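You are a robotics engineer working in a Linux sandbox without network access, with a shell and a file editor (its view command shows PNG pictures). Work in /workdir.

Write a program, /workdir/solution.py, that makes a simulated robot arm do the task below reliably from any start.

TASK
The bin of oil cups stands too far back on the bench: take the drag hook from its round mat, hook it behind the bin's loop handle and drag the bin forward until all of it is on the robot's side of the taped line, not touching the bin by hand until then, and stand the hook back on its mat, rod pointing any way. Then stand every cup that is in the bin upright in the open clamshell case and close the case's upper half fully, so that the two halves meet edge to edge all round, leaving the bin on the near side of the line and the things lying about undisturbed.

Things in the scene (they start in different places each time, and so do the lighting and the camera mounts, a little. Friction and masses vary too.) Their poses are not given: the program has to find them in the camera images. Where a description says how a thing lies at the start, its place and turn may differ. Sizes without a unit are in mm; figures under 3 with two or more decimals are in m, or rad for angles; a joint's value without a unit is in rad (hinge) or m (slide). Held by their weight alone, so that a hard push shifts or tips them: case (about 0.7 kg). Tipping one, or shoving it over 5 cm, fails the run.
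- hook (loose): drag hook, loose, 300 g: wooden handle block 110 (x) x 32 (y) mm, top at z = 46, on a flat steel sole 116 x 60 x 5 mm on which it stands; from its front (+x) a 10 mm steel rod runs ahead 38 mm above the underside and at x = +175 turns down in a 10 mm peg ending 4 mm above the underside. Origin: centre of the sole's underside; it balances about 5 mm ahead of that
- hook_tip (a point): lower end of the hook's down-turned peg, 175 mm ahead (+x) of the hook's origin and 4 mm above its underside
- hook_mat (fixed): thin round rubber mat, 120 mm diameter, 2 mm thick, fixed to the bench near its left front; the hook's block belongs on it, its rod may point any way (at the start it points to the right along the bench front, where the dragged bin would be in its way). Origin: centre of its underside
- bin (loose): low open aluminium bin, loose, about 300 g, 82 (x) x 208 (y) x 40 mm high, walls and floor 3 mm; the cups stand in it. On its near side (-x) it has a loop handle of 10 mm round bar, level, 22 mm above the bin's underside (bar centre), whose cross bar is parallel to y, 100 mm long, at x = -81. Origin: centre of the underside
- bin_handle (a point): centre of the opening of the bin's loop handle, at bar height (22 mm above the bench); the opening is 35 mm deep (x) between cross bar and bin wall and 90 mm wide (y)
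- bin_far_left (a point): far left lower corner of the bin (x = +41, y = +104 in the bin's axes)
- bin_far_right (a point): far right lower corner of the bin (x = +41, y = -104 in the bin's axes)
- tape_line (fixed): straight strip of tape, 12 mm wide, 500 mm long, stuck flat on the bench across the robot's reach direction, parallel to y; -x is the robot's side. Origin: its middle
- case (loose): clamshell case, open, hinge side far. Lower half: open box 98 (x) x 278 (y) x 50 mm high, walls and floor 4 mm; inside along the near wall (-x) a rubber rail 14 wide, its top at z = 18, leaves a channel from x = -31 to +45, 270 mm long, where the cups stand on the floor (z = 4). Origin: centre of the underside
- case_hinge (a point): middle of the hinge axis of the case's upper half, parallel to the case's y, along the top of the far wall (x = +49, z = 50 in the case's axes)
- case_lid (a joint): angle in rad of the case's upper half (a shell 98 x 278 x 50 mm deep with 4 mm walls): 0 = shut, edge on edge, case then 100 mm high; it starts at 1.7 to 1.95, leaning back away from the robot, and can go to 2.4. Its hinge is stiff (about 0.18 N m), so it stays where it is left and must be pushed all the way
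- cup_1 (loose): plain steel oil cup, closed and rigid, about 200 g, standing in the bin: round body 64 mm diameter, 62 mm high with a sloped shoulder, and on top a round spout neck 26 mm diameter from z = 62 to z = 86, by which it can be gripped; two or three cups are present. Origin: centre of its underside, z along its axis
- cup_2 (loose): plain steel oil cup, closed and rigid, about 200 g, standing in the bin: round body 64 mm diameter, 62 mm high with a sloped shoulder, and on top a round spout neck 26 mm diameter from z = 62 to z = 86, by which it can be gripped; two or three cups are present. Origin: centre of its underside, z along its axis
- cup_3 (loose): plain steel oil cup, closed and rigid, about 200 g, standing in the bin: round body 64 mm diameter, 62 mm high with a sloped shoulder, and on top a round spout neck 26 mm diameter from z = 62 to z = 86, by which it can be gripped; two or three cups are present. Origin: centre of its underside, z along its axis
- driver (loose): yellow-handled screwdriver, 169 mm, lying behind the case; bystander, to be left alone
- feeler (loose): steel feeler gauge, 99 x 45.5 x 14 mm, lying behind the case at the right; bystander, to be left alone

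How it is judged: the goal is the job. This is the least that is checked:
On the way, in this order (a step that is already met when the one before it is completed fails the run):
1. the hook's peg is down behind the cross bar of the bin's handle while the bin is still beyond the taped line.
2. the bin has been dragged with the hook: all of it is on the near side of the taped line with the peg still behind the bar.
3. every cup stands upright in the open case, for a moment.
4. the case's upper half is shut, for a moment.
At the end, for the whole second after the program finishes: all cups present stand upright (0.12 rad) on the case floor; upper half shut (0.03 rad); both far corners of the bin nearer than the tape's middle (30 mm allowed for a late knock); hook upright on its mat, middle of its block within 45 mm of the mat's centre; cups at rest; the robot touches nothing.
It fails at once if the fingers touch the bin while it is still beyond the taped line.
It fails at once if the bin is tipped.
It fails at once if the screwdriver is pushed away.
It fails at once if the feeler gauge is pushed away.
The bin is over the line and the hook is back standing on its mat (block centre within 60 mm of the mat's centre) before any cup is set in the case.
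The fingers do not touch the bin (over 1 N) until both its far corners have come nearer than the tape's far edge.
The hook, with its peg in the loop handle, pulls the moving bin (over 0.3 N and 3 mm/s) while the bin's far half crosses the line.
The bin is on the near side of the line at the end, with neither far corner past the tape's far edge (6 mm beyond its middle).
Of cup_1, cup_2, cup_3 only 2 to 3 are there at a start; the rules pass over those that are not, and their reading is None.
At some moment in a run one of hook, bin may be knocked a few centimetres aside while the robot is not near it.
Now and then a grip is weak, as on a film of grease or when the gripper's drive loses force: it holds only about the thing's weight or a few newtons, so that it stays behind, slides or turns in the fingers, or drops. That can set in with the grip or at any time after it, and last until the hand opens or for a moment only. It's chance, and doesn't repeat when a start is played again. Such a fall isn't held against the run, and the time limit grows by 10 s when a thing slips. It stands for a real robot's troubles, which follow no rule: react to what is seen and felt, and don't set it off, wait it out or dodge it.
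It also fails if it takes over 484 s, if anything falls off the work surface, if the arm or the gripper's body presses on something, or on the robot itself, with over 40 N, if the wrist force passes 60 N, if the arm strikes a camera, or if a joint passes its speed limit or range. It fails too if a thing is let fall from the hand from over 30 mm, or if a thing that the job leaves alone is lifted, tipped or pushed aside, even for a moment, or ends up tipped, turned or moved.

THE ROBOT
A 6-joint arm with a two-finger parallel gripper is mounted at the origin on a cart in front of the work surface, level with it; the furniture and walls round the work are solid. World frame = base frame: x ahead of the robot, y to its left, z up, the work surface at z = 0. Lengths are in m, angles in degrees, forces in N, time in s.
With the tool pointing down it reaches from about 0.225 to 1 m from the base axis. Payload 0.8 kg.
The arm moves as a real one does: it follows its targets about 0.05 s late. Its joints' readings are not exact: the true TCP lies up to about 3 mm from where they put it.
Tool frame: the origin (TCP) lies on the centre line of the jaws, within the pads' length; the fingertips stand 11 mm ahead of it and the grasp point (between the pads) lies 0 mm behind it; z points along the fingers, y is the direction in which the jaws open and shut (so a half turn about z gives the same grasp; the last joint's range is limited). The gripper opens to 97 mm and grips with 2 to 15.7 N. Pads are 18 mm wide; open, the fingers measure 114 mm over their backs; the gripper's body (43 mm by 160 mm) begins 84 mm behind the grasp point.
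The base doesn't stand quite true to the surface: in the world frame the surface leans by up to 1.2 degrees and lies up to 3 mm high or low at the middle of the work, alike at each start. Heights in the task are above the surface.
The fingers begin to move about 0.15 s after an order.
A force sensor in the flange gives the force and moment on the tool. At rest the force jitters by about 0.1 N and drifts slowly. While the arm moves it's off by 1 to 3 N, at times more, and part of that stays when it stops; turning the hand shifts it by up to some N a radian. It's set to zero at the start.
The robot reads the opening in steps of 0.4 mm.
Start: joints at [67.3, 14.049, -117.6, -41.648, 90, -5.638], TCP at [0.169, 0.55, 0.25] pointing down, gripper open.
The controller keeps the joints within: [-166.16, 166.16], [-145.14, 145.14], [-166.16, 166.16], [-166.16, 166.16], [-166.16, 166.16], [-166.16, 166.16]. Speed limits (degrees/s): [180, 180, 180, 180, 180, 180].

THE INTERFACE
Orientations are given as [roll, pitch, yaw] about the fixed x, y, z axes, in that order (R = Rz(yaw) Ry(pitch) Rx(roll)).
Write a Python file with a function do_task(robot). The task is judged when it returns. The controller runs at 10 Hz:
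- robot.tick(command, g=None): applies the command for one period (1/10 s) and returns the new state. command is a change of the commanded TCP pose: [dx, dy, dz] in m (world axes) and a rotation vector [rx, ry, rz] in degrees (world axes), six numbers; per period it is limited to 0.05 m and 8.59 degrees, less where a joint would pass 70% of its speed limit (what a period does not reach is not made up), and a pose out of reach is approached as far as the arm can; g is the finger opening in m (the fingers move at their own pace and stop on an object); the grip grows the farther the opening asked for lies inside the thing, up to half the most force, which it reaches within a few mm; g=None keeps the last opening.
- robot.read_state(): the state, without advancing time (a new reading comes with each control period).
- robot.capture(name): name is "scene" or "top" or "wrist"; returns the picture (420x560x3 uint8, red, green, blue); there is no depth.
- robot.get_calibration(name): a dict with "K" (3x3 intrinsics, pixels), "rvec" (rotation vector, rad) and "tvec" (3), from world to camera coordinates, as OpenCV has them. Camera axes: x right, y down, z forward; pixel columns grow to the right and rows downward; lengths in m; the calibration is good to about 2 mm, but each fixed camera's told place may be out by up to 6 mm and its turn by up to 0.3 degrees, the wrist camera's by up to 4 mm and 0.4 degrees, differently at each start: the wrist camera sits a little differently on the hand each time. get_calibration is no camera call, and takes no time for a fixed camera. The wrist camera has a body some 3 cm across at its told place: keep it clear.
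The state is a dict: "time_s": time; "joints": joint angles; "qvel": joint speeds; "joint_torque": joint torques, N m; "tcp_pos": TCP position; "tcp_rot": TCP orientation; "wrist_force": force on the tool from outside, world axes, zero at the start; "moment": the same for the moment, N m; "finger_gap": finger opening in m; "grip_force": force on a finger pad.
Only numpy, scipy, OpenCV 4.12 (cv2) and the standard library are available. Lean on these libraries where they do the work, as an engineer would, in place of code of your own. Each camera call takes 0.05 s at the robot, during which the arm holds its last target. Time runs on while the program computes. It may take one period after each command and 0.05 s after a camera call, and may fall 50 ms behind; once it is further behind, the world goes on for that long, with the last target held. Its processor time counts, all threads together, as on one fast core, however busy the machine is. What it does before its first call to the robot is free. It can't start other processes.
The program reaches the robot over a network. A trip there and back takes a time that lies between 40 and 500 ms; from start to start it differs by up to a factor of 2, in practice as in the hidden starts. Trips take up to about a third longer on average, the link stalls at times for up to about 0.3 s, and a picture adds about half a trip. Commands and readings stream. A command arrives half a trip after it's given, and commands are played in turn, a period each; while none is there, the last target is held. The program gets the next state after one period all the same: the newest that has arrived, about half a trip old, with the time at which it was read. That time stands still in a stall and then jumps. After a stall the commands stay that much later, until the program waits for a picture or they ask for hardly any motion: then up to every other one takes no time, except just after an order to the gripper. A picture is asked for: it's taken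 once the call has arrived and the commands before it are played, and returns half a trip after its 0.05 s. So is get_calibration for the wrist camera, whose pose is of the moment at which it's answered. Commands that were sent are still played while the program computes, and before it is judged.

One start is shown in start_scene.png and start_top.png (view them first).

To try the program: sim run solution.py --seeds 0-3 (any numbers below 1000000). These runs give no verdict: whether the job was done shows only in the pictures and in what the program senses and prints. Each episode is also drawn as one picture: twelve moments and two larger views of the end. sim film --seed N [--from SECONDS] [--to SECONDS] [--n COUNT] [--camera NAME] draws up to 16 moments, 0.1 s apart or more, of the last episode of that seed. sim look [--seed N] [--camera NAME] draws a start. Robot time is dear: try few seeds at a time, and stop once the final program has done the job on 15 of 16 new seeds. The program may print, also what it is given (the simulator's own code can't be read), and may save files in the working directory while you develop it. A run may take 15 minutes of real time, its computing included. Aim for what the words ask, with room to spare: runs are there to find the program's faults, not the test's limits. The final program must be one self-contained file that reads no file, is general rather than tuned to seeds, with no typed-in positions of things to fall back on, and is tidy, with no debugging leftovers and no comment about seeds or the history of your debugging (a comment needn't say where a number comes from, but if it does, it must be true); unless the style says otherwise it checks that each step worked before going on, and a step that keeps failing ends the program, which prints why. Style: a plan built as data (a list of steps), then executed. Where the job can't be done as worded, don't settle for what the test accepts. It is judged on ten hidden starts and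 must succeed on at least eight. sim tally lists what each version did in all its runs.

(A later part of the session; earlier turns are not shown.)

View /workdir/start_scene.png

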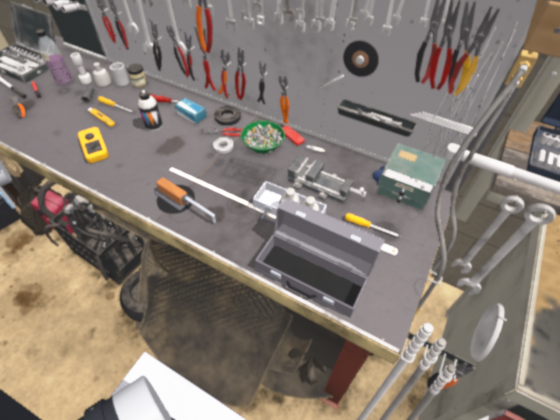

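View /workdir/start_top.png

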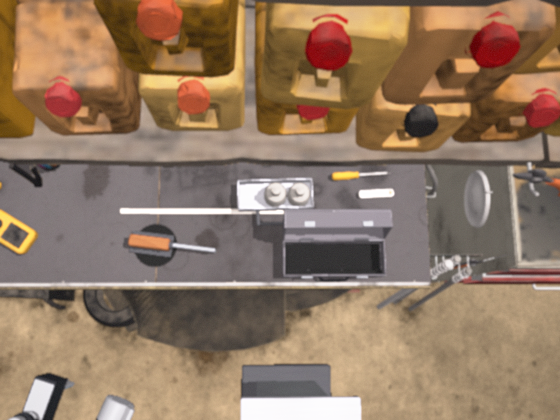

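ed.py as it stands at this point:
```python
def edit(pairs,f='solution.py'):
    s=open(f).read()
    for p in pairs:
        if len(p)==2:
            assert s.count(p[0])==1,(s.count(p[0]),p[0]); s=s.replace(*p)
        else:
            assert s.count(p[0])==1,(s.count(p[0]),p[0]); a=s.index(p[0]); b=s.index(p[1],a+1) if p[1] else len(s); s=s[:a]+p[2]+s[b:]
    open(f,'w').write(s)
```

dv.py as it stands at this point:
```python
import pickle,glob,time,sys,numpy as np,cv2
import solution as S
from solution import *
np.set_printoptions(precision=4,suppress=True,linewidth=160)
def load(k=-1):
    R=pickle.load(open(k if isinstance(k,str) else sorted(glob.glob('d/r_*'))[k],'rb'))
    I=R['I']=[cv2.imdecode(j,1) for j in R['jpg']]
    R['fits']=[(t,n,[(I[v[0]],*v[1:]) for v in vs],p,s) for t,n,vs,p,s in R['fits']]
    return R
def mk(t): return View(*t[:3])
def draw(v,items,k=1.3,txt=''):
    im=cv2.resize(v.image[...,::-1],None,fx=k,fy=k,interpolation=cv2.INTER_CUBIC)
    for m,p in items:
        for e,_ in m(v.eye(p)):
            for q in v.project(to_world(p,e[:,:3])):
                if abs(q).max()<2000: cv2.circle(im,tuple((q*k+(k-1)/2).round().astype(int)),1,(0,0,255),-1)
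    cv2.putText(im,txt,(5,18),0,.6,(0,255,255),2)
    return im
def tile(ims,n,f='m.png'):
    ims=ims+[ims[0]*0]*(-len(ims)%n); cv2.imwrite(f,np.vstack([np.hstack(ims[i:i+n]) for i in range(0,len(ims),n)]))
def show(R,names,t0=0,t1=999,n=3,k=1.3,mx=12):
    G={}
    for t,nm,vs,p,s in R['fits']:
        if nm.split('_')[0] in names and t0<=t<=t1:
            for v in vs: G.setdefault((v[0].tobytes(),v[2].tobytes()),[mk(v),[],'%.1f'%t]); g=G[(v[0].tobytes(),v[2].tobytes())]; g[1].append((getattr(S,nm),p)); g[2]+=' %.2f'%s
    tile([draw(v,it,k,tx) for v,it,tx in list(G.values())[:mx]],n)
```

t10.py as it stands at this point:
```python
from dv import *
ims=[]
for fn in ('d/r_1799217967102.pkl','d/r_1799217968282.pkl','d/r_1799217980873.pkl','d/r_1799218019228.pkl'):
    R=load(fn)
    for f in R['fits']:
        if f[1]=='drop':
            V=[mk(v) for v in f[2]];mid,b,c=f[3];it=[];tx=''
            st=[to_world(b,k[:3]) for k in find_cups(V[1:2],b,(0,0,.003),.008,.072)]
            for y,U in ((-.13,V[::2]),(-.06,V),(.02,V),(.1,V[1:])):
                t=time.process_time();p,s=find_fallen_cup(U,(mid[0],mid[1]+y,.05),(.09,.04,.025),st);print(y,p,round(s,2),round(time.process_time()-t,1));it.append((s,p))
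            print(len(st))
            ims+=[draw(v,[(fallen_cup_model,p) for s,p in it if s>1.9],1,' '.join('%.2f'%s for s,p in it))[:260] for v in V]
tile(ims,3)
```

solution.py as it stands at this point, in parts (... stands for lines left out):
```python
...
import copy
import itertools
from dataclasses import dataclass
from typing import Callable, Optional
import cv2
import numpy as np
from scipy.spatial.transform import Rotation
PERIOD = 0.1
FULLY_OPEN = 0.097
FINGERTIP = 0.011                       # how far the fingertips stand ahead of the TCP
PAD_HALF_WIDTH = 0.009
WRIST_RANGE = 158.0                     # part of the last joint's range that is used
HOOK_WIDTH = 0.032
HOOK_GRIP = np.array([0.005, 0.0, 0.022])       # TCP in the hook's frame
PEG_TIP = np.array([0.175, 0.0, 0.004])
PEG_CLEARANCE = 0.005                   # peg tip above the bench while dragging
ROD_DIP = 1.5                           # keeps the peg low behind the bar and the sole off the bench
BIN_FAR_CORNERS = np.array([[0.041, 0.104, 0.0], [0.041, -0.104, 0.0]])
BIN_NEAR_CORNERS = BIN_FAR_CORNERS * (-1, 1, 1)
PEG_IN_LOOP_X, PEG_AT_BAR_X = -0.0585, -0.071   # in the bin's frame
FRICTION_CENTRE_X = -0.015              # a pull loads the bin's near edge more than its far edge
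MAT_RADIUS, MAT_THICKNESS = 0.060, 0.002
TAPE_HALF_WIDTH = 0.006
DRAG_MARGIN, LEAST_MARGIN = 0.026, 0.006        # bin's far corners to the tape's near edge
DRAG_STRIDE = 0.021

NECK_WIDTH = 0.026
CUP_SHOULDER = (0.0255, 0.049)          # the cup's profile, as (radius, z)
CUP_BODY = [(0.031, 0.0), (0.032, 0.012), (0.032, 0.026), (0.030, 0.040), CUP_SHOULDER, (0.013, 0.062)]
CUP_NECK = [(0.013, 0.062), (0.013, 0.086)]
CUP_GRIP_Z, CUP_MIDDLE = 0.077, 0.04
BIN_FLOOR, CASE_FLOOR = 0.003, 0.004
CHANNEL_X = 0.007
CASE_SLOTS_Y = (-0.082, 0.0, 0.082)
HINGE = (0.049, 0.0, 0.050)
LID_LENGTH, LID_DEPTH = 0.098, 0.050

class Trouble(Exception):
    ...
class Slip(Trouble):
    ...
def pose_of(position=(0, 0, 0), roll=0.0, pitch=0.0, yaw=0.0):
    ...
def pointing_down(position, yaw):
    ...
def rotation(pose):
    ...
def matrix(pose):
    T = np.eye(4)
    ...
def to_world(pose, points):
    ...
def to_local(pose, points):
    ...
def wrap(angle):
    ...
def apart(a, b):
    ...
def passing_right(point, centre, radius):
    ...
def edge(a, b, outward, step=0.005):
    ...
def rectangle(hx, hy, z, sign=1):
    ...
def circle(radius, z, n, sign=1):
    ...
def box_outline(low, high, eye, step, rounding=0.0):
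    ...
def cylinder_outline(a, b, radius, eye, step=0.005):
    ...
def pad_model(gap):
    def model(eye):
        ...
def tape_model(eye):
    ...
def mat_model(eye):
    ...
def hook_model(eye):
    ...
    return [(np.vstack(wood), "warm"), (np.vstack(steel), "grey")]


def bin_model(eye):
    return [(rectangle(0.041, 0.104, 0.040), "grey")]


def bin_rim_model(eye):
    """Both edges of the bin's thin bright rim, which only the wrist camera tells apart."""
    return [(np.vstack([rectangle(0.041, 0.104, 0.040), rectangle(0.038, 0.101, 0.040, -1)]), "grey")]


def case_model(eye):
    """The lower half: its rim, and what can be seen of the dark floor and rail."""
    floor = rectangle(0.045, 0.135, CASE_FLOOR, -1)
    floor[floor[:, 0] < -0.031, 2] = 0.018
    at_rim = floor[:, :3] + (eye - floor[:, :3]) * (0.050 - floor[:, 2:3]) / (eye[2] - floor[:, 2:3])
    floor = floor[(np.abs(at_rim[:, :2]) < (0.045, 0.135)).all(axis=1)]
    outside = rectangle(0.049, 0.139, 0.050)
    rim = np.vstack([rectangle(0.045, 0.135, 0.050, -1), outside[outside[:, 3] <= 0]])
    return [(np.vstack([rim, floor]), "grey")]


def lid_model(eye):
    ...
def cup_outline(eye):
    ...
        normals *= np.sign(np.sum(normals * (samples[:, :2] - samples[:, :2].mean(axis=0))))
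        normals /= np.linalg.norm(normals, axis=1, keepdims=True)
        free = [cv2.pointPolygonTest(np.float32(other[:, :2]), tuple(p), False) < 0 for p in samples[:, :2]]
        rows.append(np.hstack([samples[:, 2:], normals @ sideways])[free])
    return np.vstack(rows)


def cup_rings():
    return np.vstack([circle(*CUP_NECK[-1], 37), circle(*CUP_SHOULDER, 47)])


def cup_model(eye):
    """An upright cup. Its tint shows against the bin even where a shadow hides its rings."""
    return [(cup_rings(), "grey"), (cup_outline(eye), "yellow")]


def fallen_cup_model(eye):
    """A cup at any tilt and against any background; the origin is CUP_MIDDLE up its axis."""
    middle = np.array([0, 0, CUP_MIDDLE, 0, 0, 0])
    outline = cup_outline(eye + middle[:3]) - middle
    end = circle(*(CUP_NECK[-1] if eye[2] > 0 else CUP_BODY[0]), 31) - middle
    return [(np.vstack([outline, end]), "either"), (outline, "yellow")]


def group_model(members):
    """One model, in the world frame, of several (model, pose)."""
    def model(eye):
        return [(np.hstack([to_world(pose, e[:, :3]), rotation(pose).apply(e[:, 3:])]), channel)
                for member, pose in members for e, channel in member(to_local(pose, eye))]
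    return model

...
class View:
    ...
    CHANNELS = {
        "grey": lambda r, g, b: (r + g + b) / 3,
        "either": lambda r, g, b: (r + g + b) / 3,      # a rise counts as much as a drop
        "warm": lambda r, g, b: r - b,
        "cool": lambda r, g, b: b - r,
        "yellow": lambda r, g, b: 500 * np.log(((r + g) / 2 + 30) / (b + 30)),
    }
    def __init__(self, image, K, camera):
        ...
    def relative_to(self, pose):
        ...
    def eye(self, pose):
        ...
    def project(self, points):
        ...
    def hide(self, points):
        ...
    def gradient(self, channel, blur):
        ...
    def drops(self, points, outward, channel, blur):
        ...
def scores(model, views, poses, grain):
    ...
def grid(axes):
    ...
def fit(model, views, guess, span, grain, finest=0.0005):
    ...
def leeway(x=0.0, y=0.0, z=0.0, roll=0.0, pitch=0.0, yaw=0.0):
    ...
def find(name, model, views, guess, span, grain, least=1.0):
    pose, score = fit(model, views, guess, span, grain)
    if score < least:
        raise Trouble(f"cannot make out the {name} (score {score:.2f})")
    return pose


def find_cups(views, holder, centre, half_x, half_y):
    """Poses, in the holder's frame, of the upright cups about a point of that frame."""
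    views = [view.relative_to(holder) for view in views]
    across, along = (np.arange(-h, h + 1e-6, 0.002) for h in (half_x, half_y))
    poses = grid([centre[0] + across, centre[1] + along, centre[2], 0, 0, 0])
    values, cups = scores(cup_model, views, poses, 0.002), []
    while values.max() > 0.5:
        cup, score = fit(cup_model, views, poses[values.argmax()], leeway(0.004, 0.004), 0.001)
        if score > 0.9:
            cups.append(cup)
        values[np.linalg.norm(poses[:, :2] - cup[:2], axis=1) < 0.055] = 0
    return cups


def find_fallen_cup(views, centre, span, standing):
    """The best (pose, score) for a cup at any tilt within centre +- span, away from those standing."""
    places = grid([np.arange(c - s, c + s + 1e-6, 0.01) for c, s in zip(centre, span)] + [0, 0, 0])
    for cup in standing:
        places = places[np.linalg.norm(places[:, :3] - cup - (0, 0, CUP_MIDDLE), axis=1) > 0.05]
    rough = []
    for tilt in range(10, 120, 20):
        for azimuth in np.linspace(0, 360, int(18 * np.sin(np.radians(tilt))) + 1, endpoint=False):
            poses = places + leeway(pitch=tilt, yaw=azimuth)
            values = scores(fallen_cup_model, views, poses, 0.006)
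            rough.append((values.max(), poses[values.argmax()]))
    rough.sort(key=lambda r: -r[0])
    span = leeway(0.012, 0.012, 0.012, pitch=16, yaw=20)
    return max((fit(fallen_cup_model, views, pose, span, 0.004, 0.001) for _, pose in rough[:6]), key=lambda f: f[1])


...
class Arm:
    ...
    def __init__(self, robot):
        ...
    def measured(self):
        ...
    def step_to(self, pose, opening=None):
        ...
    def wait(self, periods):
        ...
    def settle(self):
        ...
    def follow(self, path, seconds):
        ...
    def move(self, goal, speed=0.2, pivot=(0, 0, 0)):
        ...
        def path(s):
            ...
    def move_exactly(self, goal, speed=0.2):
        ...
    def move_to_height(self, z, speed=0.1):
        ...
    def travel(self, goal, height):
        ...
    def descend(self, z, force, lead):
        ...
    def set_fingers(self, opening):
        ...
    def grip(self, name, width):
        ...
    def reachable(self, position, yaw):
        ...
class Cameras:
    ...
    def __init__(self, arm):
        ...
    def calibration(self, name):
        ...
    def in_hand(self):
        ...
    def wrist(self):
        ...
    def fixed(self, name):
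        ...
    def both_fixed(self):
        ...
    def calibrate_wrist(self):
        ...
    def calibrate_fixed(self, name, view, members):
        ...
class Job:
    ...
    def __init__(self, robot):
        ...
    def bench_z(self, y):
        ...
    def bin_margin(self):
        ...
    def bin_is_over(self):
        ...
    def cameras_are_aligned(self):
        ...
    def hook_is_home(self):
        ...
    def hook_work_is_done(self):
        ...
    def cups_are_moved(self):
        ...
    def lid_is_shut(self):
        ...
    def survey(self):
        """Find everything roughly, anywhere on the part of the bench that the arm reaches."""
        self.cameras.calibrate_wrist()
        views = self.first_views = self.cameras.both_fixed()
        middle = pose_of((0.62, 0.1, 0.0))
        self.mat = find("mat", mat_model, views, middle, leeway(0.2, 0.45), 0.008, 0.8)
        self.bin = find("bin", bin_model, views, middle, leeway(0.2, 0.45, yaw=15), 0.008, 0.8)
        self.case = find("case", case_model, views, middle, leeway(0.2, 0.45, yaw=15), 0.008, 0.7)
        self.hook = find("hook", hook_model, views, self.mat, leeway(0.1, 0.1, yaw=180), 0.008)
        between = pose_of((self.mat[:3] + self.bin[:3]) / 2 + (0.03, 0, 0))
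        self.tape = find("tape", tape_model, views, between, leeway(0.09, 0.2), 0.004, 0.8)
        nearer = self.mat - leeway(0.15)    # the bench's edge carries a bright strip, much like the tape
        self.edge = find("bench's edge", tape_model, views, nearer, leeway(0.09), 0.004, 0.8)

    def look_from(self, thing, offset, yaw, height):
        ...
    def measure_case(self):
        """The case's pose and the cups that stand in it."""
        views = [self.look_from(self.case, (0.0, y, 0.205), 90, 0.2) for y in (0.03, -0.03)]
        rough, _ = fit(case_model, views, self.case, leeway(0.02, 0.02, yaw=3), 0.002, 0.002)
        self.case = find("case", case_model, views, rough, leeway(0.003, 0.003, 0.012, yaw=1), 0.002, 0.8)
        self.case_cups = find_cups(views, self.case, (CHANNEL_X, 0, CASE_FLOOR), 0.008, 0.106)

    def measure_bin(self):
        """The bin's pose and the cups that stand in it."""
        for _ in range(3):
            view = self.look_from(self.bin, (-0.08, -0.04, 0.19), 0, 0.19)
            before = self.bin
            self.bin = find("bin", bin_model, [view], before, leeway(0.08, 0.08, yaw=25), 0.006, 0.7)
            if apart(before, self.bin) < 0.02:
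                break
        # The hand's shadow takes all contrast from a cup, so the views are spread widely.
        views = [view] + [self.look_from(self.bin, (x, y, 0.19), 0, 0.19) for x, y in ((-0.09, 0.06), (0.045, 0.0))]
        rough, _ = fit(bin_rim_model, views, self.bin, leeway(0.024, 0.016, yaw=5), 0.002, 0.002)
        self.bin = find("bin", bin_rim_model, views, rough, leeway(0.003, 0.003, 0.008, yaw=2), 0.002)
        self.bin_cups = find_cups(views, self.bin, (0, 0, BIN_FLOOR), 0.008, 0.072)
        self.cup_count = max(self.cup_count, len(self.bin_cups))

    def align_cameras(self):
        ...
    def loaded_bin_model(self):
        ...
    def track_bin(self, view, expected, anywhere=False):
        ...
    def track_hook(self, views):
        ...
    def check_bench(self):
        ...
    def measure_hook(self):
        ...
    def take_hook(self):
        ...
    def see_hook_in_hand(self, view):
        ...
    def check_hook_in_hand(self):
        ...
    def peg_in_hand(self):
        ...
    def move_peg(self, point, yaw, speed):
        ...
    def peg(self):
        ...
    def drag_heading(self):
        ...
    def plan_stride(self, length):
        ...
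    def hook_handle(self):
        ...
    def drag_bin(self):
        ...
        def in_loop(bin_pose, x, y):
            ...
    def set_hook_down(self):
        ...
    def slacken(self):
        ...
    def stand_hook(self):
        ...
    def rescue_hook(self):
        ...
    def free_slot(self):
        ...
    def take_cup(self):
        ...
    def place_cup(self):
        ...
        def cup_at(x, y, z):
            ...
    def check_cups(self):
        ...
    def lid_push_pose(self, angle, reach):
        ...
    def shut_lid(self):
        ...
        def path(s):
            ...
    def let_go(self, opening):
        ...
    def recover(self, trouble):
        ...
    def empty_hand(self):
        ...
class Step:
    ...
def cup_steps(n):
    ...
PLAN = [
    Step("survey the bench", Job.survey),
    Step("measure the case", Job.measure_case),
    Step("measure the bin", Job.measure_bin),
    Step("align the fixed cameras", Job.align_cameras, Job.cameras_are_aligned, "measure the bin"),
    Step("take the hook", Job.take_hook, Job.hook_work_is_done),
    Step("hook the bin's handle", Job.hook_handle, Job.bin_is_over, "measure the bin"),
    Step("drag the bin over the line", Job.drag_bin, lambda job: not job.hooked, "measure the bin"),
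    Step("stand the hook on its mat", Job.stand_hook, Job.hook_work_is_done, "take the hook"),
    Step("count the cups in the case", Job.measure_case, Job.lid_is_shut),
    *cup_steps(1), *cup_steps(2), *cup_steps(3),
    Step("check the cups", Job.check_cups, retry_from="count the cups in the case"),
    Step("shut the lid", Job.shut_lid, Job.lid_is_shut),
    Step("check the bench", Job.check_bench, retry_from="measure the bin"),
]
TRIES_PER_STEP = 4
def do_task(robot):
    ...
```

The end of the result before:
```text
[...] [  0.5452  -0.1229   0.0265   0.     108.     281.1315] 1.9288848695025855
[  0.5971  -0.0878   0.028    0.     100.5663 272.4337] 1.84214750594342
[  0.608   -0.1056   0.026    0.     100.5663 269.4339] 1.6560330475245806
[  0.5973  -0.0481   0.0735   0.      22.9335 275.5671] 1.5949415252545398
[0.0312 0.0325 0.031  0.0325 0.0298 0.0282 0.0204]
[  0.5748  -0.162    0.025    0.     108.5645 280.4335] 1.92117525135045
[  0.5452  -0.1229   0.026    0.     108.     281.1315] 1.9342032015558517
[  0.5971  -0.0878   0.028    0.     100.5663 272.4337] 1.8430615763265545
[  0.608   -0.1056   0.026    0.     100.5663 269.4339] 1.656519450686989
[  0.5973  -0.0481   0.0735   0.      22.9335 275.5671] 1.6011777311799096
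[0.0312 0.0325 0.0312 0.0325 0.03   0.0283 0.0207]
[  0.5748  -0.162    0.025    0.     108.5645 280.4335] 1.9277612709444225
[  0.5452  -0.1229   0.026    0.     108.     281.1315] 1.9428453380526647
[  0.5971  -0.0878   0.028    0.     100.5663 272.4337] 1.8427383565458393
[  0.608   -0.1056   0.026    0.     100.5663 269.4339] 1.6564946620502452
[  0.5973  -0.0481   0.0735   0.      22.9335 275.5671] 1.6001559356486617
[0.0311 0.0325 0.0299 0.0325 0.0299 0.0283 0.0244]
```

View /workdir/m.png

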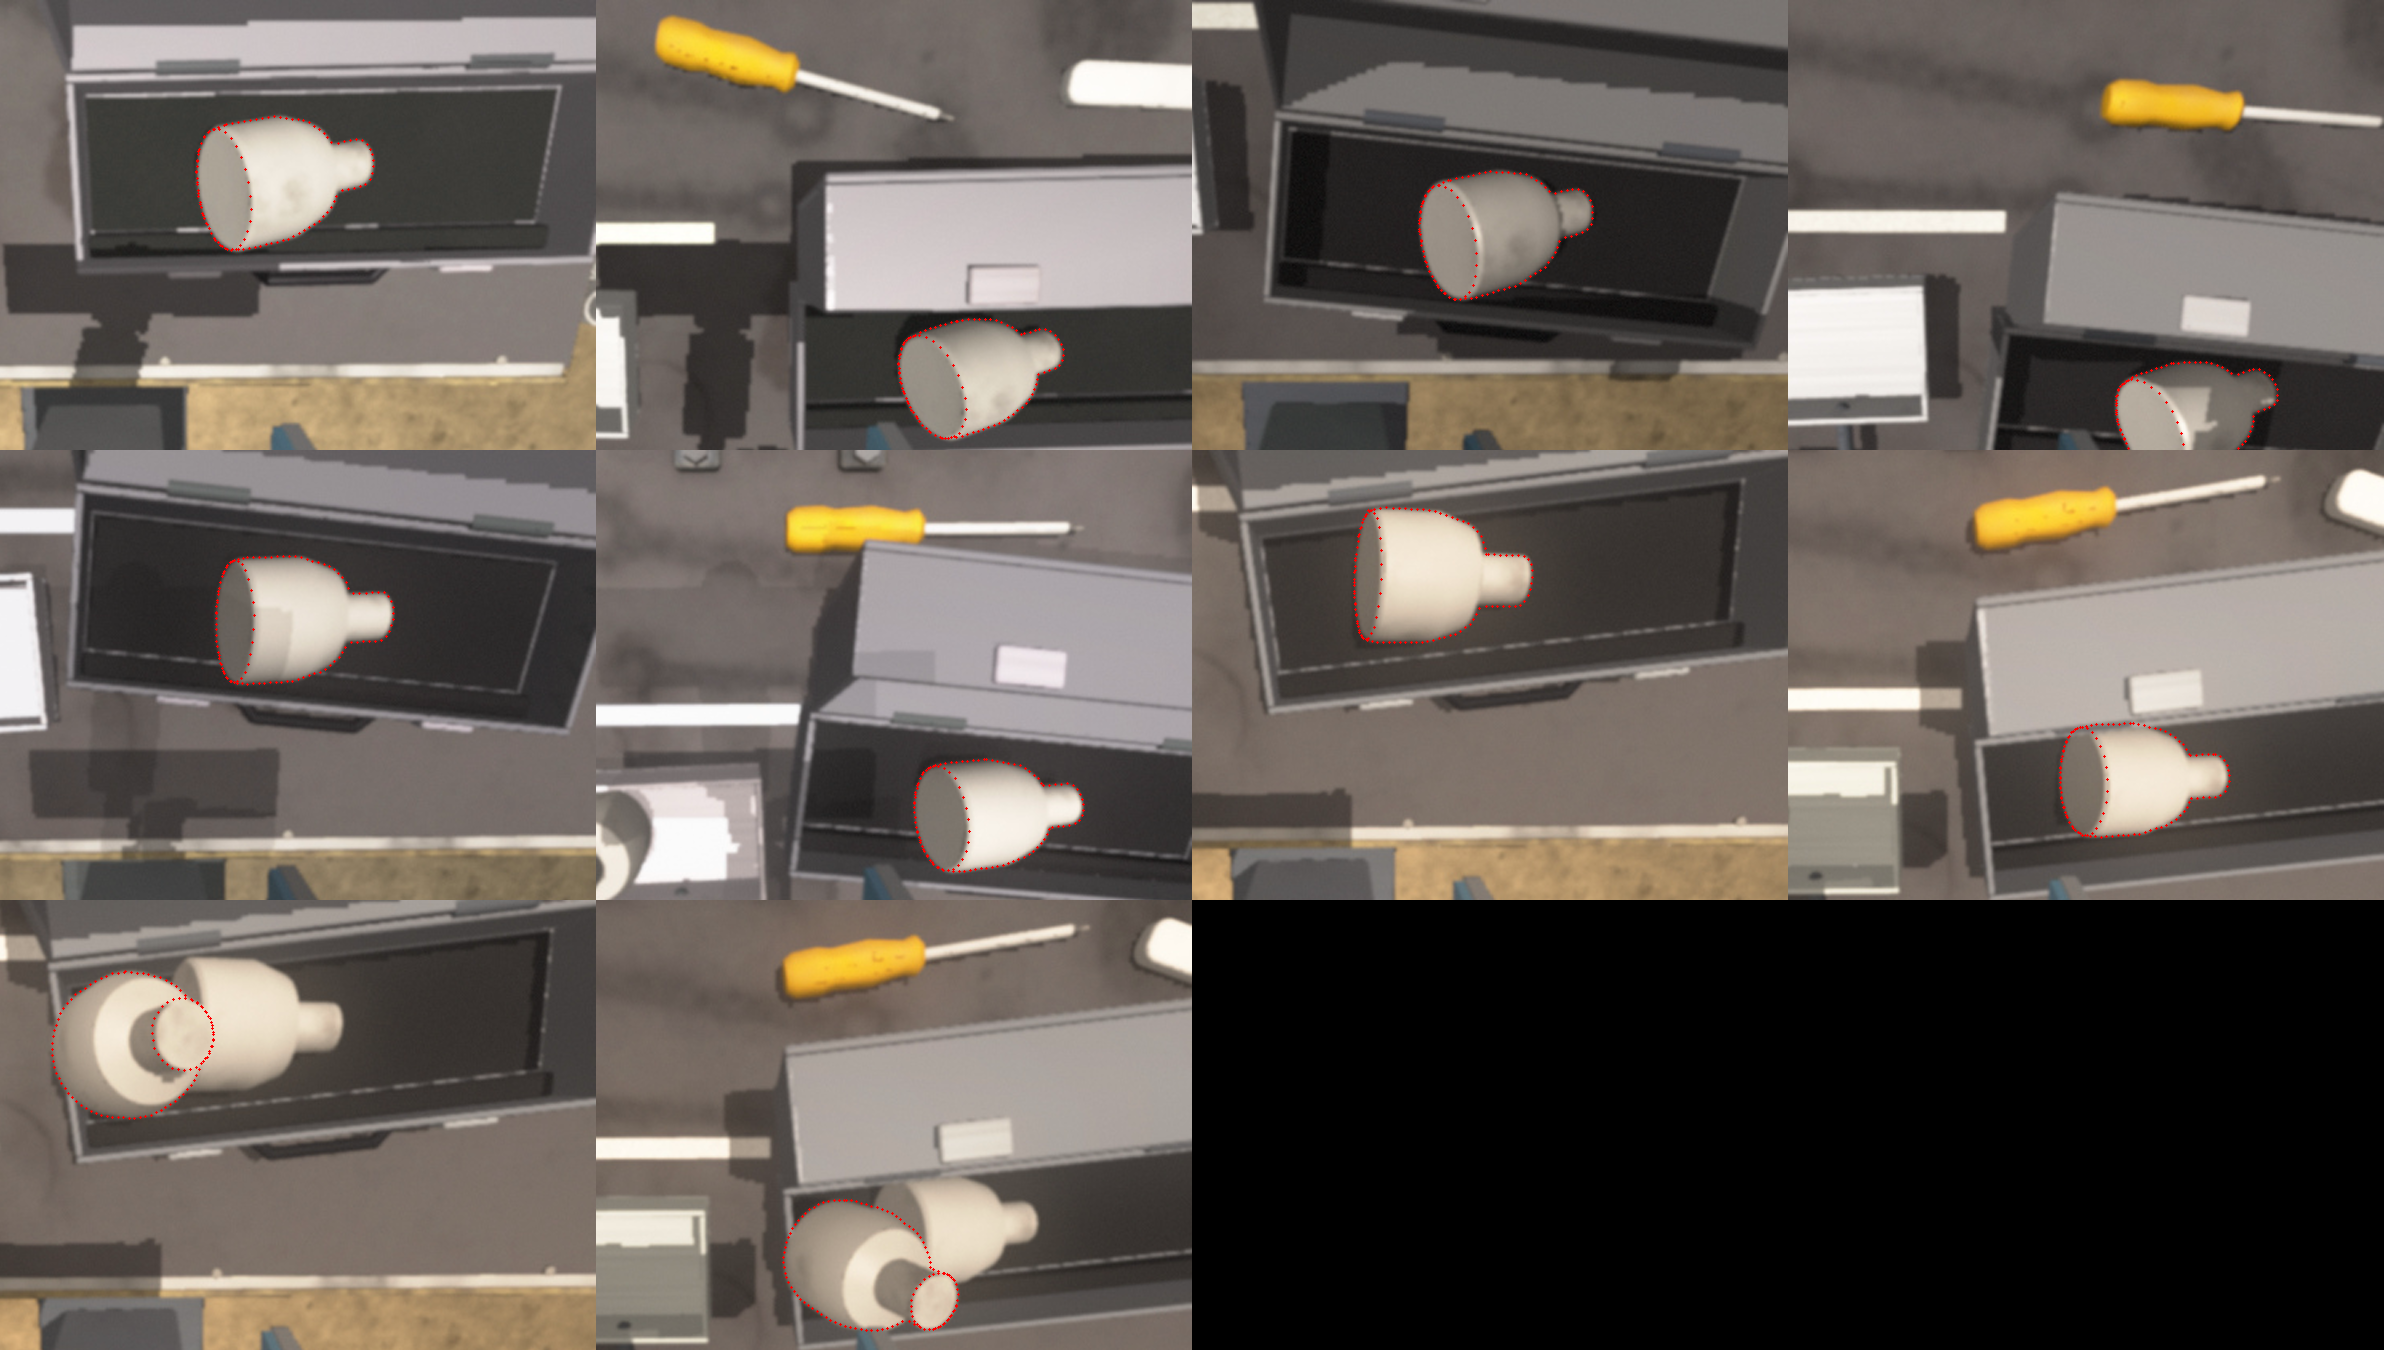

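```bash
cd /workdir; python3 - <<'E'
from ed import edit
edit([
('CUP_SHOULDER = (','CUP_GRIP_Z, CUP_MIDDLE','''CUP_SHOULDER = (0.0255, 0.049)          # the cup's profile, as (radius, z)
CUP_BODY = [(0.031, 0.0), (0.032, 0.004), (0.032, 0.032), (0.028, 0.049), (0.024, 0.054), (0.013, 0.062)]
CUP_NECK = [(0.013, 0.062), (0.013, 0.086)]
'''),
('def cup_rings','def fallen_cup_model','''def cup_model(eye):
    """The bright top of an upright cup's neck, and its shoulder."""
    return [(np.vstack([circle(*CUP_NECK[-1], 37), circle(*CUP_SHOULDER, 47)]), "grey")]


def cup_in_bin_model(eye):
    """The cup's tint shows against the bin even where a shadow hides its top."""
    return cup_model(eye) + [(cup_outline(eye), "yellow")]


def cup_in_case_model(eye):
    return cup_model(eye) + [(cup_outline(eye), "grey")]


'''),
('def find_cups','def find_fallen_cup','''def find_cups(model, views, holder, centre, half_length):
    """Poses, in the holder's frame, of the upright cups in a row along its y through centre."""
    views = [view.relative_to(holder) for view in views]
    rough = []
    for y in np.linspace(-half_length, half_length, 7):
        guess = pose_of(centre) + leeway(y=y)
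        rough.append(fit(model, views, guess, leeway(0.006, half_length / 6), 0.002, 0.002))
    cups = []
    for pose, _ in sorted(rough, key=lambda r: -r[1]):
        if all(apart(pose, cup) > 0.055 for cup in cups):
            cup, score = fit(model, views, pose, leeway(0.003, 0.003), 0.001)
            if score > 1.0:
                cups.append(cup)
    return cups


'''),
('find_cups(views, self.case, (CHANNEL_X, 0, CASE_FLOOR), 0.008, 0.106)','find_cups(cup_in_case_model, views, self.case, (CHANNEL_X, 0, CASE_FLOOR), 0.09)'),
('find_cups(views, self.bin, (0, 0, BIN_FLOOR), 0.008, 0.072)','find_cups(cup_in_bin_model, views, self.bin, (0, 0, BIN_FLOOR), 0.06)'),
])
E
cat > t12.py <<'E'
from dv import *
for fn in sorted(glob.glob('d/r_*'))[6:]:
    R=load(fn);F=R['fits'];out=[]
    for i,(t,n,vs,p,s) in enumerate(F):
        if n in('bin_rim_model','case_model') and len(vs)>1 and vs[0][2][2,3]<.6 and F[min(i+1,len(F)-1)][1]!=n:
            V=[mk(v).relative_to(p) for v in vs]
            m,c,Y=(cup_in_bin_model,(0,0,.003),(-.066,0,.066)) if n[0]=='b' else (cup_in_case_model,(.007,0,.004),(-.082,0,.082))
            o=[]
            for y in Y:
                q,s=fit(m,V,pose_of(c)+leeway(y=y),leeway(.008,.012),.002,.001);x='%.2f'%s
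                if n[0]=='c' and s>1:
                    q,s=fit(m,V,q,leeway(.008,.008,.008,12,12),.002,.001);x+='(%.0f,%.0f,%.0f)'%(q[2]*1e3,q[3],q[4])
                o.append(x)
            out.append(n[0]+':'+' '.join(o))
    print(' | '.join(out))
E
OMP_NUM_THREADS=1 python3 t12.py > a.txt & sed -i 's/find_cups(V\[1:2\],b,(0,0,.003),.008,.072)/find_cups(cup_in_bin_model,V[1:2],b,(0,0,.003),.06)/; s/if s>1.9/if s>1.3/' t10.py; OMP_NUM_THREADS=1 python3 t10.py; wait; cat a.txt
```

View /workdir/m.png

```text
-0.13 [  0.5748  -0.162    0.026    0.     108.8678 280.955 ] 2.05 5.0
-0.06 [  0.5798  -0.1      0.044    0.     126.     250.6768] 0.84 7.2
0.02 [ 0.6278  0.055   0.013   0.     56.9416 91.8628] 0.7 7.1
0.1 [  0.5938   0.13     0.069    0.      53.3968 307.4391] 1.17 4.6
2
-0.13 [  0.5748  -0.162    0.026    0.     108.8678 280.955 ] 2.08 4.5
-0.06 [  0.5798  -0.1      0.046    0.     126.     251.809 ] 0.87 7.6
0.02 [  0.6018   0.037    0.017    0.     103.7355 179.5843] 0.73 7.4
0.1 [ 0.5858  0.111   0.05    0.     33.3969 21.1323] 1.85 4.8
1
-0.13 [  0.5462  -0.1229   0.028    0.     111.1322 279.8229] 2.12 4.7
-0.06 [ 0.6112  0.0211  0.013   0.     53.3968  6.7937] 0.77 7.3
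0.02 [  0.6462   0.1101   0.013    0.      70.     109.279 ] 0.74 7.3
0.1 [  0.5922   0.1871   0.079    0.      55.1324 313.0734] 1.09 4.7
1
-0.13 [  0.5462  -0.1219   0.029    0.     111.1322 279.8229] 2.14 4.7
-0.06 [ 0.6112  0.0211  0.014   0.     52.2645  6.7936] 0.8 7.3
0.02 [  0.5982   0.1171   0.053    0.      42.4632 323.3991] 0.8 7.3
0.1 [  0.5952   0.1501   0.042    0.      69.8544 -12.457 ] 1.63 4.8
0
-0.13 [  0.5976  -0.0873   0.029    0.     100.9425 273.0297] 2.03 5.1
-0.06 [  0.5996   0.0657   0.023    0.     102.0747 178.1342] 0.86 7.2
0.02 [  0.5946   0.1467   0.063    0.      54.     318.7793] 0.9 7.9
0.1 [  0.5826   0.2077   0.063    0.      40.7939 304.0421] 1.17 4.7
2
-0.13 [  0.5976  -0.0873   0.03     0.     100.9425 271.8976] 2.03 5.3
-0.06 [  0.6006   0.0657   0.023    0.      99.8103 178.1342] 0.86 8.0
0.02 [  0.6046   0.1197   0.077    0.      81.326  293.0728] 0.81 7.8
0.1 [  0.5926   0.2087   0.065    0.      48.8677 325.5555] 1.17 4.8
2
-0.13 [  0.608   -0.1056   0.026    0.     100.9425 269.6332] 1.67 5.6
-0.06 [ 0.609  -0.0806  0.047   0.     35.1323 86.201 ] 0.96 9.9
0.02 [ 0.629   0.0394  0.017   0.     83.5866 88.1025] 0.76 9.7
0.1 [  0.621    0.1654   0.018    0.     107.7356 288.5453] 0.79 4.9
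2
-0.13 [  0.6088  -0.1066   0.03     0.     107.7356 271.8976] 1.34 5.0
-0.06 [  0.5968  -0.0486   0.073    0.      23.2061 275.4707] 1.56 7.2
0.02 [ 0.6278  0.0394  0.013   0.     81.3222 85.8381] 0.76 8.1
0.1 [  0.5978   0.1814   0.069    0.      54.529  302.8571] 1.12 5.6
1
-0.13 [  0.6088  -0.1066   0.031    0.     107.7356 271.8976] 1.35 5.4
-0.06 [  0.5968  -0.0486   0.073    0.      24.3382 275.4705] 1.57 11.5
0.02 [ 0.6278  0.0444  0.013   0.     73.3967 86.9704] 0.74 13.1
0.1 [  0.6098   0.1534   0.036    0.      83.587  316.4706] 0.77 8.6
1
c:0.08 0.06 0.11 | b:1.65 1.65 1.64 | c:0.12 0.04 0.07 | b:1.61 1.67 1.64 | c:2.60(10,-1,0) 0.04 0.08 | b:0.31 1.70 1.66 | c:2.50(7,0,1) 2.41(7,1,0) 0.08 | b:0.29 0.26 1.72 | c:2.47(9,0,0) 2.37(9,0,0) 2.17(10,1,-1)
c:0.10 0.05 0.04 | b:0.28 1.65 1.64 | c:0.07 0.06 0.06 | b:0.28 1.63 1.64 | c:0.10 0.06 0.07 | b:0.27 1.67 1.64 | c:2.58(8,-1,0) -0.01 0.06 | b:0.25 0.21 1.70 | c:2.49(8,-1,1) 2.27(6,1,0) 0.06
c:0.10 0.11 0.04 | b:0.27 1.60 1.62 | c:0.08 0.13 0.04 | b:0.26 1.58 1.59 | c:2.60(8,0,0) 0.03 0.04 | b:0.24 0.19 1.63 | c:2.56(8,0,0) 2.23(7,1,0) 0.04
c:-0.04 -0.04 0.09 | b:1.38 0.26 1.28 | c:0.05 -0.02 0.16 | b:1.39 0.24 1.35 | c:2.39(10,-1,0) -0.03 0.17 | b:0.20 0.22 1.34 | c:2.36(10,-1,-1) 2.37(10,0,0) 0.16
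c:0.08 0.06 0.05 | b:1.57 0.25 1.55 | c:0.06 0.07 0.05 | b:1.53 0.28 1.49 | c:0.08 0.08 0.06 | b:1.53 0.26 1.50 | c:2.50(11,-1,0) 0.03 0.05 | b:0.24 0.25 1.46 | c:2.48(8,0,0) 2.09(9,1,0) 0.04
c:0.10 0.08 0.07 | b:1.80 1.72 1.63 | c:0.09 0.08 0.07 | b:1.76 1.63 1.53 | c:2.61(7,0,0) 0.10 0.07 | b:0.27 1.70 1.56 | c:2.59(9,0,0) 0.11 0.07 | b:0.29 1.72 1.55 | c:2.50(8,0,0) 2.06(8,1,0) 0.11 | b:0.26 0.20 1.59 | c:2.47(5,1,1) 2.01(5,1,1) 1.74(12,1,-1)
c:0.09 0.05 0.04 | b:0.31 1.68 1.66 | c:0.11 0.07 0.05 | b:0.23 1.61 1.60 | c:2.50(9,-1,0) 0.08 0.05 | b:0.22 0.18 1.65 | c:2.36(8,-1,1) 2.16(8,0,0) 0.04
c:0.11 0.07 0.17 | b:1.81 0.22 1.80 | c:0.11 0.07 0.14 | b:1.75 0.19 1.77 | c:2.55(8,0,0) 0.07 0.12 | b:0.26 0.17 1.75 | c:2.45(9,0,0) 2.19(10,1,-1) 0.12
c:0.07 -0.01 0.02 | b:0.32 1.54 1.65 | c:0.10 0.02 -0.01 | b:0.26 1.58 1.57 | c:2.47(9,0,-1) -0.02 0.00 | b:0.23 0.17 1.62 | c:2.39(5,0,0) 2.05(7,0,-1) 0.01
c:0.08 0.05 -0.00 | b:0.23 1.33 1.34 | b:0.20 1.44 1.29 | c:0.08 0.05 0.01 | b:0.24 1.40 1.16 | c:2.46(8,0,1) 0.06 0.01 | b:0.23 0.12 1.16 | c:2.50(8,0,1) 0.03 0.00 | b:0.24 0.11 1.19 | c:2.49(8,0,1) 0.04 0.01 | b:0.24 0.12 1.18 | c:2.53(6,0,1) 0.05 0.01 | b:0.25 0.10 1.19 | c:2.48(8,0,1) 0.04 0.01 | b:0.22 0.12 1.17
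c:0.06 0.07 0.13 | b:1.52 1.27 1.54 | b:1.46 1.24 1.50
c:0.08 0.06 0.13 | b:0.25 1.44 1.56 | b:0.26 1.54 1.53
c:0.08 0.05 0.05 | b:1.56 1.50 1.60 | b:1.53 1.53 1.62
c:0.12 0.08 0.04 | b:1.43 1.09 1.27 | b:1.36 1.07 1.22 | b:0.28 1.19 1.21
```

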